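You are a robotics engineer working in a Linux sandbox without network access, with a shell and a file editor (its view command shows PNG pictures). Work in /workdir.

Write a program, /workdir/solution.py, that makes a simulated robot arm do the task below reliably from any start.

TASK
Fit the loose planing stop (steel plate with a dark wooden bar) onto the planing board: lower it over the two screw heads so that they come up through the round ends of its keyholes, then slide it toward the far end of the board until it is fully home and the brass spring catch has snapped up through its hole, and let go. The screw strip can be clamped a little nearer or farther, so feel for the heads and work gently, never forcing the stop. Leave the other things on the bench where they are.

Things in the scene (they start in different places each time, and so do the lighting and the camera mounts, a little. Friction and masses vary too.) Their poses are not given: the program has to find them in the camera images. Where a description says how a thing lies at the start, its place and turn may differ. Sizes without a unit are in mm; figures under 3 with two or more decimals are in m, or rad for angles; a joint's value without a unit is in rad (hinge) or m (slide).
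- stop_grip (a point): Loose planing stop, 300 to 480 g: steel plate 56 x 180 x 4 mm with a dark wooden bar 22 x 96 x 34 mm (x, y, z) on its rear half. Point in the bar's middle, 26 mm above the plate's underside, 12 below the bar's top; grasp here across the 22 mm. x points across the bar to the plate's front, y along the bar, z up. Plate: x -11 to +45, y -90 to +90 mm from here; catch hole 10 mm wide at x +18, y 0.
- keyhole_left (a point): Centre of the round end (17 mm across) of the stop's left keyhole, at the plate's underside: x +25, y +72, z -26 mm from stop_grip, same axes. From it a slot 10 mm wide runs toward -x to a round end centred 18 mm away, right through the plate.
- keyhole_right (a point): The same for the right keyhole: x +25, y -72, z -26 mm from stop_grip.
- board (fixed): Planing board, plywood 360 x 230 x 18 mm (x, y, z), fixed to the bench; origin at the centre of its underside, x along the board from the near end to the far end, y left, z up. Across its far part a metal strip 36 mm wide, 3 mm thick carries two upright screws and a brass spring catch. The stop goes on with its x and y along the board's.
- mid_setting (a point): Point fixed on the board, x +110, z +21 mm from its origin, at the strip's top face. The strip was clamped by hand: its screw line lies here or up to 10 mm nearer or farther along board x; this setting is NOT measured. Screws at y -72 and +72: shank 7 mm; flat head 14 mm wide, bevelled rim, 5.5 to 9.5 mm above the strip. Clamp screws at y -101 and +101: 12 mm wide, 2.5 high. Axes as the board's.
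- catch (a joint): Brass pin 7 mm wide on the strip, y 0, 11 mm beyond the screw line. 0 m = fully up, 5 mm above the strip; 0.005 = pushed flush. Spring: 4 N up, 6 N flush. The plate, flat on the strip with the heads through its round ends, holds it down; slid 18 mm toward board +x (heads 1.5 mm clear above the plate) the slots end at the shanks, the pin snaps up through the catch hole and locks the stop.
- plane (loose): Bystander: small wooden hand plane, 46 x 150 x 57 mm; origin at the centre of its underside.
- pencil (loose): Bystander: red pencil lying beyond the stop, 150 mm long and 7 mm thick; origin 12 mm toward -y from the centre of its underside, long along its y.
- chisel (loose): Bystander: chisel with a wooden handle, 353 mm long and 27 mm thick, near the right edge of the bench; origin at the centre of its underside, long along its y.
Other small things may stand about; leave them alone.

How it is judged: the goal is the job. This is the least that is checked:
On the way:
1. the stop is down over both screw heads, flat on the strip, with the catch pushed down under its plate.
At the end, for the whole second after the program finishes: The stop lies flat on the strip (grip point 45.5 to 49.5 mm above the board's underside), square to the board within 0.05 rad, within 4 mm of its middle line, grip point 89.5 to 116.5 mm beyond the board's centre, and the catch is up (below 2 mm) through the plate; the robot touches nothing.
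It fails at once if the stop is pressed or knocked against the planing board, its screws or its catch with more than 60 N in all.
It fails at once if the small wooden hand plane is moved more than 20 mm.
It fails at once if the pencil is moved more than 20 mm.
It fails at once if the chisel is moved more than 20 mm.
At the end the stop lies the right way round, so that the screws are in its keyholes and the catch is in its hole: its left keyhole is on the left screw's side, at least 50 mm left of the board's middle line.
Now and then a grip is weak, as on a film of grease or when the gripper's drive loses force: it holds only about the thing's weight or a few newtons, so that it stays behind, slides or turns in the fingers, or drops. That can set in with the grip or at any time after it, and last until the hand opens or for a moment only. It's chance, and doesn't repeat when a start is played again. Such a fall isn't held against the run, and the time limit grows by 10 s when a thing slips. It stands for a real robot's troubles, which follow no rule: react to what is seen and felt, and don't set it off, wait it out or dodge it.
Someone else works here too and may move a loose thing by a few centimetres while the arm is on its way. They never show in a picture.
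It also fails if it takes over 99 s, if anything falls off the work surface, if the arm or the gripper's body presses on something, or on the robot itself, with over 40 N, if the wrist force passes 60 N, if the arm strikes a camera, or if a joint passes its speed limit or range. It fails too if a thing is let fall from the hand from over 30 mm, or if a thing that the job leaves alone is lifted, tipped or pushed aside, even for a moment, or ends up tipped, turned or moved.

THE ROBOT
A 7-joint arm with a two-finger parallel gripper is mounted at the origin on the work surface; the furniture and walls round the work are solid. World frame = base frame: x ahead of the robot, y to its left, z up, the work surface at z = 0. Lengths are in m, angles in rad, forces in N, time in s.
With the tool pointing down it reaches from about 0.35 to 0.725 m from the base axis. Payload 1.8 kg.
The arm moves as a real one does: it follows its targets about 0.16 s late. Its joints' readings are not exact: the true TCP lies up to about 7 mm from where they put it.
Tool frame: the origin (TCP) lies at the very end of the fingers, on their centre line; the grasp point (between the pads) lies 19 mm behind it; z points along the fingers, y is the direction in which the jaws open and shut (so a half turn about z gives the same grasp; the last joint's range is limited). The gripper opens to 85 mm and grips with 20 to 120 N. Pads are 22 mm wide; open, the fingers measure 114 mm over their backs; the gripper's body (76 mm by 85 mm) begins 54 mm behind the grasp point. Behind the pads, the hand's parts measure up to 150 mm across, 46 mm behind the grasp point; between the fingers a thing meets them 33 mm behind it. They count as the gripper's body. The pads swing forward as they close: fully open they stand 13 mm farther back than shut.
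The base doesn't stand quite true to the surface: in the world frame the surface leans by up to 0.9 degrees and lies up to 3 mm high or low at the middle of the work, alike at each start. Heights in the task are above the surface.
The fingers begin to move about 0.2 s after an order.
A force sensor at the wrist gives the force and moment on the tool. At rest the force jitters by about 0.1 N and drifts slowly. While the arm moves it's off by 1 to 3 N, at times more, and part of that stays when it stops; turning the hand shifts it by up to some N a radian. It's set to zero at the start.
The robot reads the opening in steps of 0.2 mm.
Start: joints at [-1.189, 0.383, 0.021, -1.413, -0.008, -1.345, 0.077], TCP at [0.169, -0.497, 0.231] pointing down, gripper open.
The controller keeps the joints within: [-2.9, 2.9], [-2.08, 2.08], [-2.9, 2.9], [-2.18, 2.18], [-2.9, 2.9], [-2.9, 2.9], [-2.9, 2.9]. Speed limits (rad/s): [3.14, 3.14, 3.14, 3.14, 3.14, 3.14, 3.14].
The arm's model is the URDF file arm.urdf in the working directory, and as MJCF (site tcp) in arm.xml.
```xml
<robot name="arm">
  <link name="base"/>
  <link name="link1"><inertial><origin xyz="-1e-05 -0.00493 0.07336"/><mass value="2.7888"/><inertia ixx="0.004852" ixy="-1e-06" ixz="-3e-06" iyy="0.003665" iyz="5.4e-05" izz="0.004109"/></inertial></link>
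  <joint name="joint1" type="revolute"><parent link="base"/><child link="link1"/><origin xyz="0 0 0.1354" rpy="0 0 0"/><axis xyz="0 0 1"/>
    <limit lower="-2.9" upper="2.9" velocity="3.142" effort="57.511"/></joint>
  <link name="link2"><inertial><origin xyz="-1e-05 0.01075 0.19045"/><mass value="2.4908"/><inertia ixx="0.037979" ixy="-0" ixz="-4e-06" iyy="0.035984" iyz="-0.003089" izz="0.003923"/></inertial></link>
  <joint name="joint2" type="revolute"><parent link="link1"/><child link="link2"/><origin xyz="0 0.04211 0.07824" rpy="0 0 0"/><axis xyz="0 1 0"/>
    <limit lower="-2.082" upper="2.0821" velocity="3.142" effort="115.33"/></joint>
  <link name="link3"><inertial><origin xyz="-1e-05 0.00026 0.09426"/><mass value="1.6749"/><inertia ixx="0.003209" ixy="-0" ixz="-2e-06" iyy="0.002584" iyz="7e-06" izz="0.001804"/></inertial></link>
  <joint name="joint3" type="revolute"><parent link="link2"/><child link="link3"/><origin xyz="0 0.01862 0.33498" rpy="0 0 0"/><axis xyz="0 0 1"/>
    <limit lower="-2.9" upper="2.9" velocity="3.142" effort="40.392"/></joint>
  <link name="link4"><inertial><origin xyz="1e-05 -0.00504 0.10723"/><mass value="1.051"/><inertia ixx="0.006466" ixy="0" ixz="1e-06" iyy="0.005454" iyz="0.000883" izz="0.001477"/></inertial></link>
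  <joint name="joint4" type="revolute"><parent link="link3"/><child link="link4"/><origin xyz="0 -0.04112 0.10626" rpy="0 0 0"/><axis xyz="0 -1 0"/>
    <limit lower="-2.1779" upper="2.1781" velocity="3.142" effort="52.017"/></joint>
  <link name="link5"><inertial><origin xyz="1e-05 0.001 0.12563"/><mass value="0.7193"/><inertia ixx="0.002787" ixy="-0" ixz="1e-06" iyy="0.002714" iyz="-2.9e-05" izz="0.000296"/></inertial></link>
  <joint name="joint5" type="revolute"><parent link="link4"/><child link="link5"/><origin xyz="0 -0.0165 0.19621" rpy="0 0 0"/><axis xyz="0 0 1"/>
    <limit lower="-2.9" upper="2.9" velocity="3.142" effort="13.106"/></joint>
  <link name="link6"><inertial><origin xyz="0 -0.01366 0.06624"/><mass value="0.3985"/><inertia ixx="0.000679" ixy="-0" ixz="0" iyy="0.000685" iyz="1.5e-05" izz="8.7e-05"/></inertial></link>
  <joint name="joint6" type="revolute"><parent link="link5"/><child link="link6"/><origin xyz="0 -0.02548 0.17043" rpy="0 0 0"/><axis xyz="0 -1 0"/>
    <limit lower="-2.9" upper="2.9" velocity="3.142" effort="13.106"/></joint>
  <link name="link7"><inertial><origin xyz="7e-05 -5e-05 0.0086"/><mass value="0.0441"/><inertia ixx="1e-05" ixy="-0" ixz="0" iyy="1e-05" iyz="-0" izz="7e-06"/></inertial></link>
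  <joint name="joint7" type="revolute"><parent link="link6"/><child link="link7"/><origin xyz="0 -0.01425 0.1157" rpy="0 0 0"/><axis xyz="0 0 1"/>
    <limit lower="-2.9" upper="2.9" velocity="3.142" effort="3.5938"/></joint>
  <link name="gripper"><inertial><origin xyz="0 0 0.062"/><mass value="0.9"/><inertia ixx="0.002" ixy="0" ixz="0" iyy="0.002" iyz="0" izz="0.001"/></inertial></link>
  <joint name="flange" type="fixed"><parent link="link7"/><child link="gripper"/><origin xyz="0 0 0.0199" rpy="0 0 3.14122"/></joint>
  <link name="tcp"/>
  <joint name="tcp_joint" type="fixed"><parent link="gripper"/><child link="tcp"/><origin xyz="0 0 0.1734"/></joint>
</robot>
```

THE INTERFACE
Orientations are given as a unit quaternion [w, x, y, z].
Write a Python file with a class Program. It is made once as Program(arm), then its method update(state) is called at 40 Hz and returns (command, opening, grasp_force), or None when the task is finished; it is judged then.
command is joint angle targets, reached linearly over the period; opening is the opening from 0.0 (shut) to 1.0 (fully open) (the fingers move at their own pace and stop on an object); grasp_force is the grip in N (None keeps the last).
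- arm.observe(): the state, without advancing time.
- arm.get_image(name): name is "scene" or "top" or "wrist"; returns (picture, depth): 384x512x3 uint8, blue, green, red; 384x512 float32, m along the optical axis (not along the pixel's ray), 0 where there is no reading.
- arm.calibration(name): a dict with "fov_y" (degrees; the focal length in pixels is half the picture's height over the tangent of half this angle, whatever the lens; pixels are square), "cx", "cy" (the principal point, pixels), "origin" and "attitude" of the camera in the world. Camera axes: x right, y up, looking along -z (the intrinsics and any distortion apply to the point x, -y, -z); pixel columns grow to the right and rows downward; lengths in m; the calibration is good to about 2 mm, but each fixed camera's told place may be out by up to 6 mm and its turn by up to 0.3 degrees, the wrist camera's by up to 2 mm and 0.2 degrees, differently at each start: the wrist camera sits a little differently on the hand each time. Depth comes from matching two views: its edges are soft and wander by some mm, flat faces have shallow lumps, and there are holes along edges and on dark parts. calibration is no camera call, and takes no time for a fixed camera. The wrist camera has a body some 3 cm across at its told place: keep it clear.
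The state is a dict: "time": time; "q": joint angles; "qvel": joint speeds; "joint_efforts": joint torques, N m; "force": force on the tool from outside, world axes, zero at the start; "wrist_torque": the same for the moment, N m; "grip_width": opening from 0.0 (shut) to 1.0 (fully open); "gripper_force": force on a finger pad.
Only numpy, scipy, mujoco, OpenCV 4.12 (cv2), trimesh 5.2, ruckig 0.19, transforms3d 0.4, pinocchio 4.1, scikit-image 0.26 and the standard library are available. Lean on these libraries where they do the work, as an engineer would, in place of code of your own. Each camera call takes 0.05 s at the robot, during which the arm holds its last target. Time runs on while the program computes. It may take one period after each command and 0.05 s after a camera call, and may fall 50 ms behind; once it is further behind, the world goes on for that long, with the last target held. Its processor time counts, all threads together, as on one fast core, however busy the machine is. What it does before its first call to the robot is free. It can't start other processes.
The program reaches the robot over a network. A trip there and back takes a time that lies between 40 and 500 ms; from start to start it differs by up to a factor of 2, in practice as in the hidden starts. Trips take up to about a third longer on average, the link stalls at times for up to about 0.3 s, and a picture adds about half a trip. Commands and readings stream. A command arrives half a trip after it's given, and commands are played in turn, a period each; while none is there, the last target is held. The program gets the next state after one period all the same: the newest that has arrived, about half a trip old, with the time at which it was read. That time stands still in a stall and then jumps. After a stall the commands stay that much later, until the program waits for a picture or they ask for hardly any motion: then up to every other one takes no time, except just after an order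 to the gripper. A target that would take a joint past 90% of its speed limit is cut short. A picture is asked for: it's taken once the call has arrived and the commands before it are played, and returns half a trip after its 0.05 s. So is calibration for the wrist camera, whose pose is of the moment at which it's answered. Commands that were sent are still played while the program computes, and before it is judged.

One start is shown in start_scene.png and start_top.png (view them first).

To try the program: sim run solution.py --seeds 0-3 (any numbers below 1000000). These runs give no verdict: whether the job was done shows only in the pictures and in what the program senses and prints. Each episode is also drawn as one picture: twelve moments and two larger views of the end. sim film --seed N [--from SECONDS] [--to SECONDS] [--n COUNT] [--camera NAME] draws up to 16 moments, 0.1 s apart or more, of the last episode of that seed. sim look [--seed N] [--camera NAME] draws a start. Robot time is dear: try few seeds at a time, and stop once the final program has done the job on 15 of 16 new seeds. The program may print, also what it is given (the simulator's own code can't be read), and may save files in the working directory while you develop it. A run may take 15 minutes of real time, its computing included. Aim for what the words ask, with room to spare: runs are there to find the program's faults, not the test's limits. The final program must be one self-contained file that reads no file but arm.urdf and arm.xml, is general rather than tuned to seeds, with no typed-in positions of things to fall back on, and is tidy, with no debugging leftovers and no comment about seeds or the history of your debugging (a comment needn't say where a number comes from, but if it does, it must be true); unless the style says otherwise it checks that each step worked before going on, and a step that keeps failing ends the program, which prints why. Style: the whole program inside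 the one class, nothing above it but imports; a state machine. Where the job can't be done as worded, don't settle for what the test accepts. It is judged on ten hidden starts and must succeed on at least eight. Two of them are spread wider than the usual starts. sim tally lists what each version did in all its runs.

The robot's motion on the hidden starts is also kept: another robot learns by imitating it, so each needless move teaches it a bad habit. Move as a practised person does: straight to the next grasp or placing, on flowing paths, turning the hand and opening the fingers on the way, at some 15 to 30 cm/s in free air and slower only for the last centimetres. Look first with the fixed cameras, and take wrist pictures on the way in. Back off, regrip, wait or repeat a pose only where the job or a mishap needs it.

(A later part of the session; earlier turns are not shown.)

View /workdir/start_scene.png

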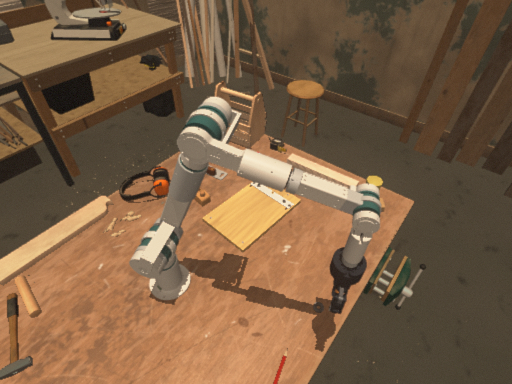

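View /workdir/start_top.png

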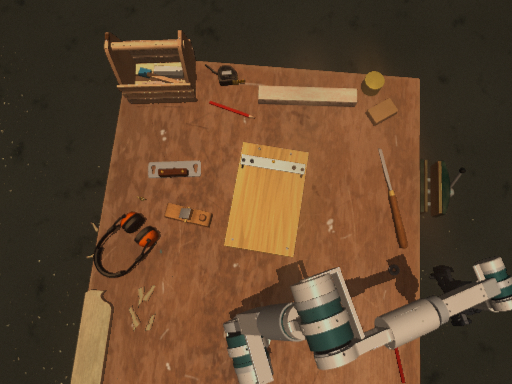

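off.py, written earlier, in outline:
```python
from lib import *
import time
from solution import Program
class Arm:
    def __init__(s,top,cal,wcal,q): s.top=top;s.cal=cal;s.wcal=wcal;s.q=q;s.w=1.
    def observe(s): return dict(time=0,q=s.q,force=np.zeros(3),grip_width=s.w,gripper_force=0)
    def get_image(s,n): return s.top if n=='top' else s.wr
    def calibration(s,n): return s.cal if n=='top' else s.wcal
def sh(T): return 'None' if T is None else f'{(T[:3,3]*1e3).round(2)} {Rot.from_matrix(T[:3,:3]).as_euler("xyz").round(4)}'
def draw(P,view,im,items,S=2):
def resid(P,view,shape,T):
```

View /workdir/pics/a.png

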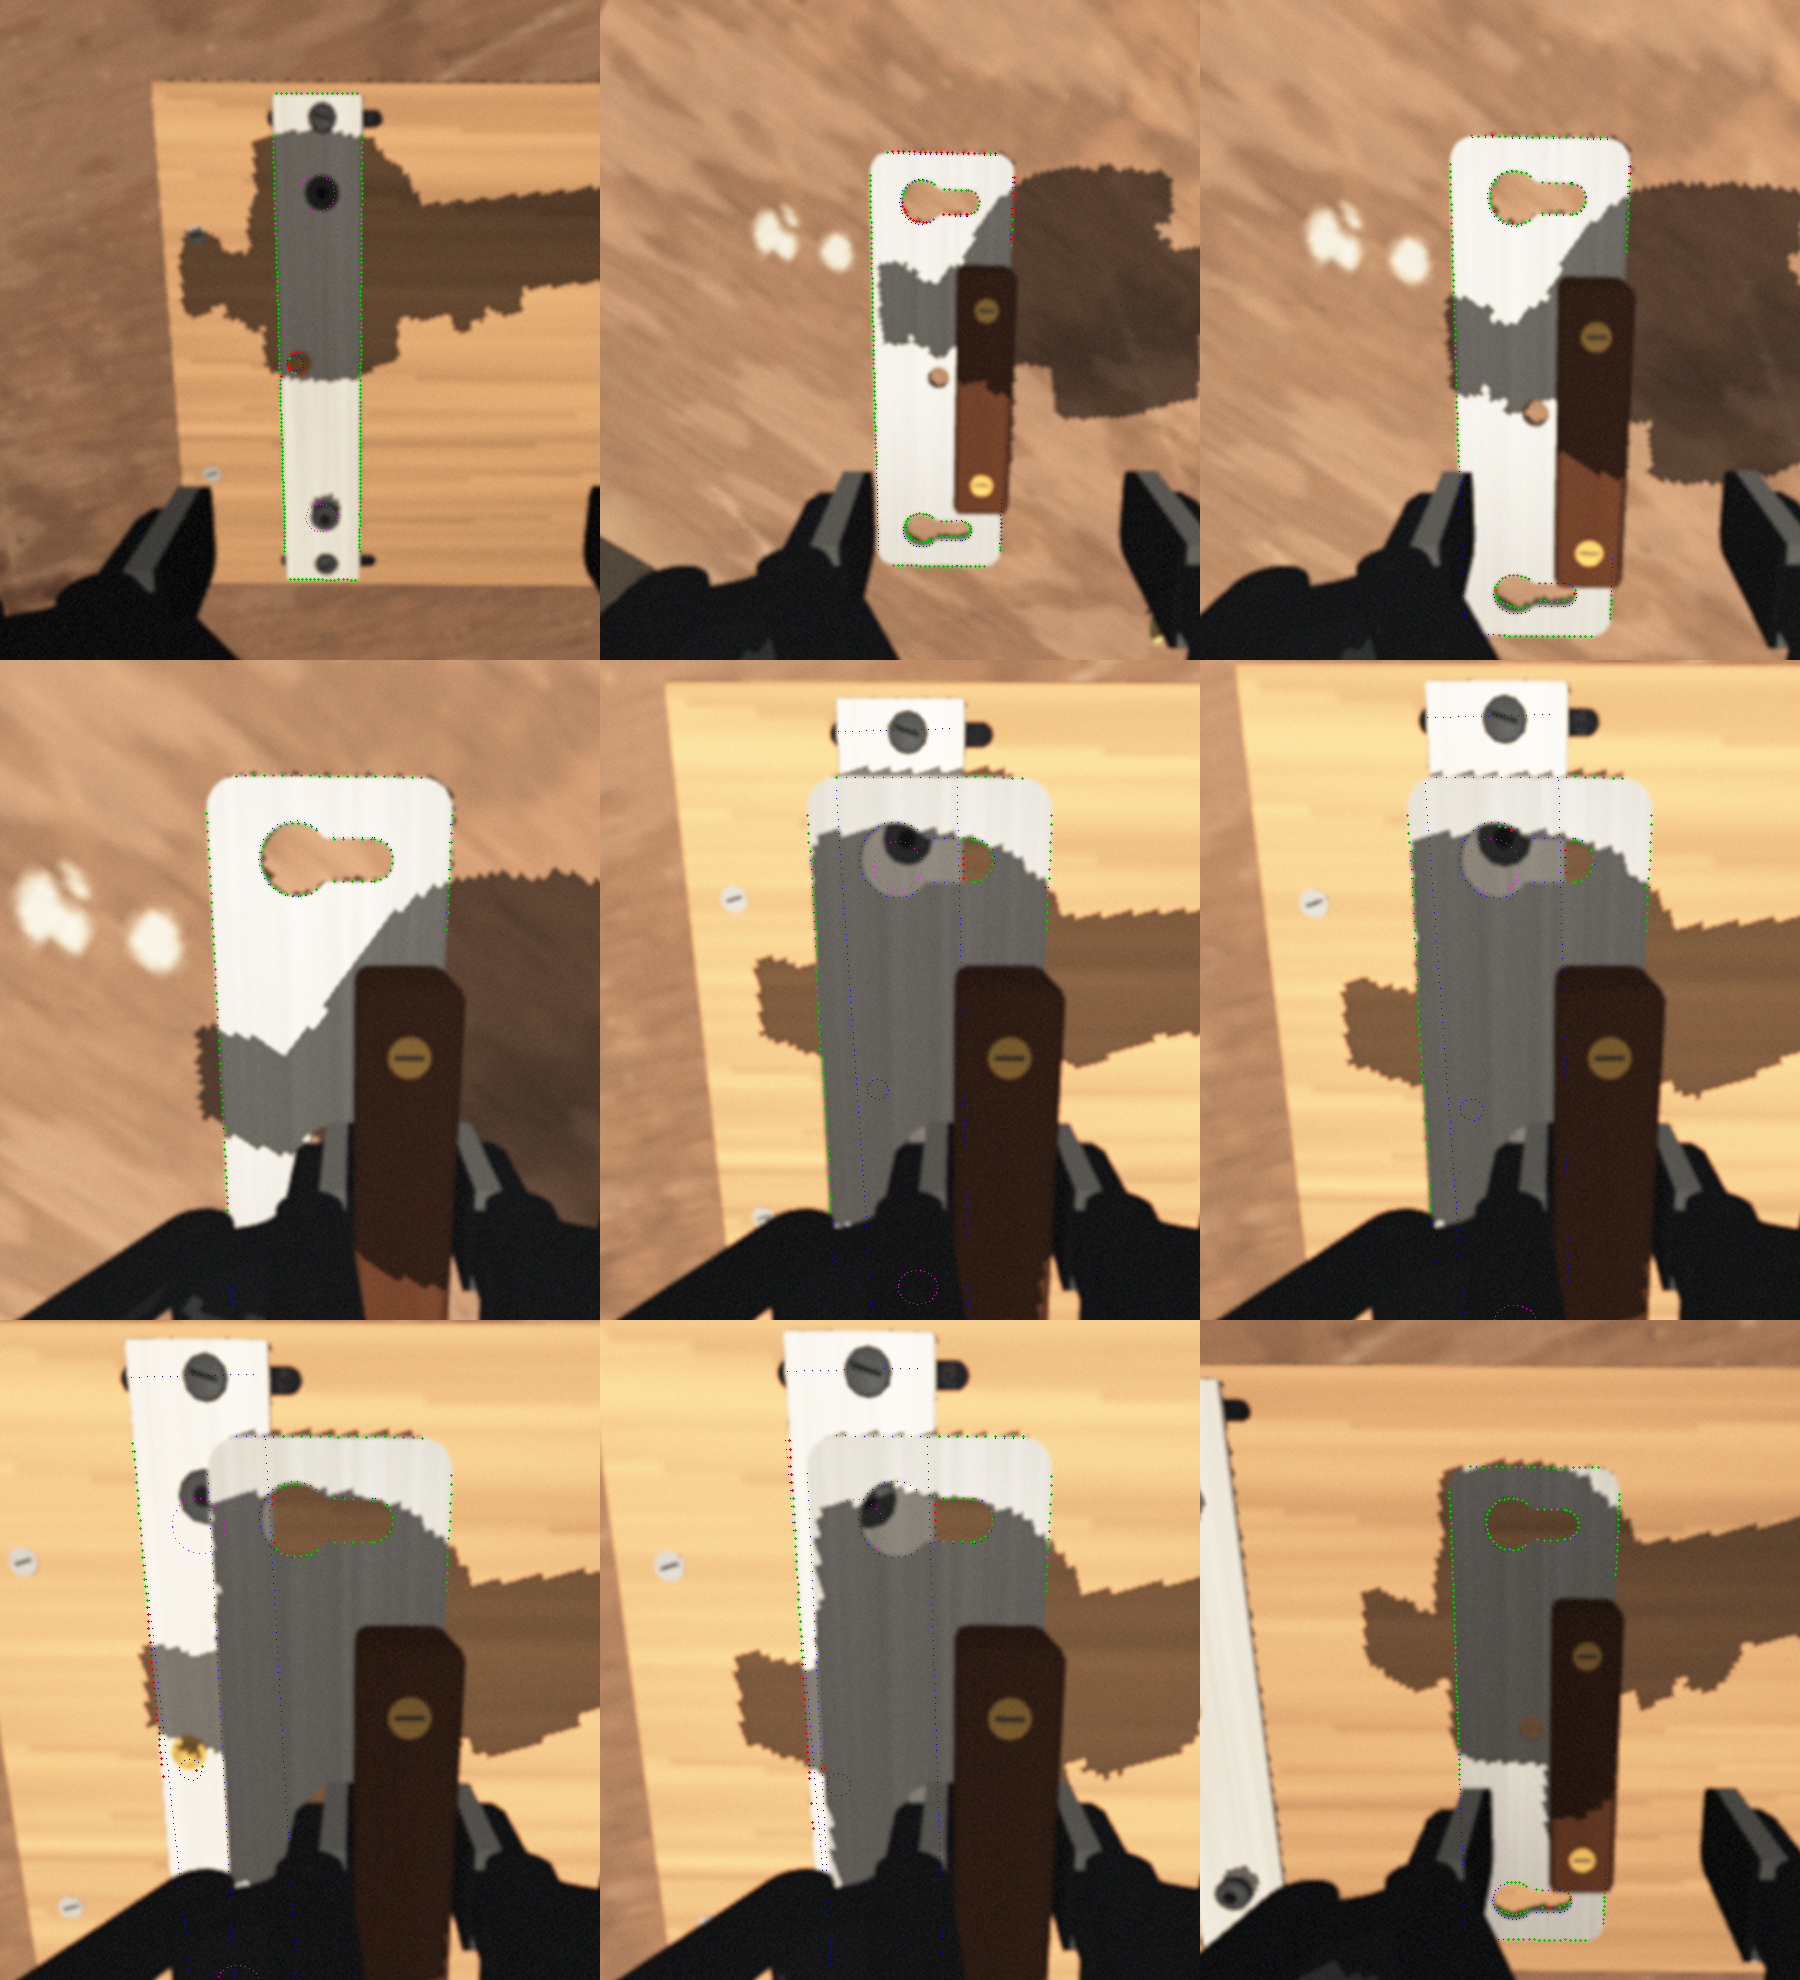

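```bash
cd /workdir; cat > b.py <<'E'
from off import *
d=pickle.load(open('data/p2.pkl','rb'))
A=Arm(d['top'],d['top_cal'],d['wrist_cal'],d['state']['q']); P=Program(A)
try: next(P._state_survey())
except StopIteration: pass
pics,log=pickle.load(open('data/q3.pkl','rb')); rows=[]
for n in ['strip','over70','back52','onboard']:
    d=pics[n]; A.wr=(d['im'],d['z']); A.q=d['q']; A.w=.7; v=P._wrist_view()
    if n=='strip': P._measure_strip(v); T=P.strip
    else:
        T=P._fit(v,P.strip_shape,P.strip,.003); print(n,sh(T)); T=P.strip if T is None else T
    row=[]
    for (y,z,r,x0) in((-.101,.0025,.006,0),(-.072,.0095,.007,0),(0,.005,.0035,.011),(0,0,.0035,.011),(.072,.0095,.007,0),(.101,.0025,.006,0)):
        Y,X=np.mgrid[-150:150,-150:150]*.0001
        px=P._project(v,T,np.dstack([X+x0,-Y+y,X*0+z])); o=cv2.remap(d['im'],px.astype('f'),None,cv2.INTER_CUBIC)
        o=(255*(o/255.)**.6).astype('uint8')
        cv2.circle(o,(150,150),int(r*1e4),(255,0,255),1)
        for k in range(-3,4): cv2.circle(o,(150+10*k,150),1,(0,255,0),-1)
        row.append(o)
    rows.append(np.hstack(row))
cv2.imwrite('pics/a.png',np.vstack(rows))
E
python b.py
```

View /workdir/pics/a.png

```text
over70 [ 544.74 -206.75   26.24] [-0.0072  0.0019 -0.3106]
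back52 [ 544.2  -206.72   26.28] [-0.0066  0.0023 -0.3081]
onboard [ 544.53 -207.71   26.76] [-0.0055  0.0032 -0.3029]
```

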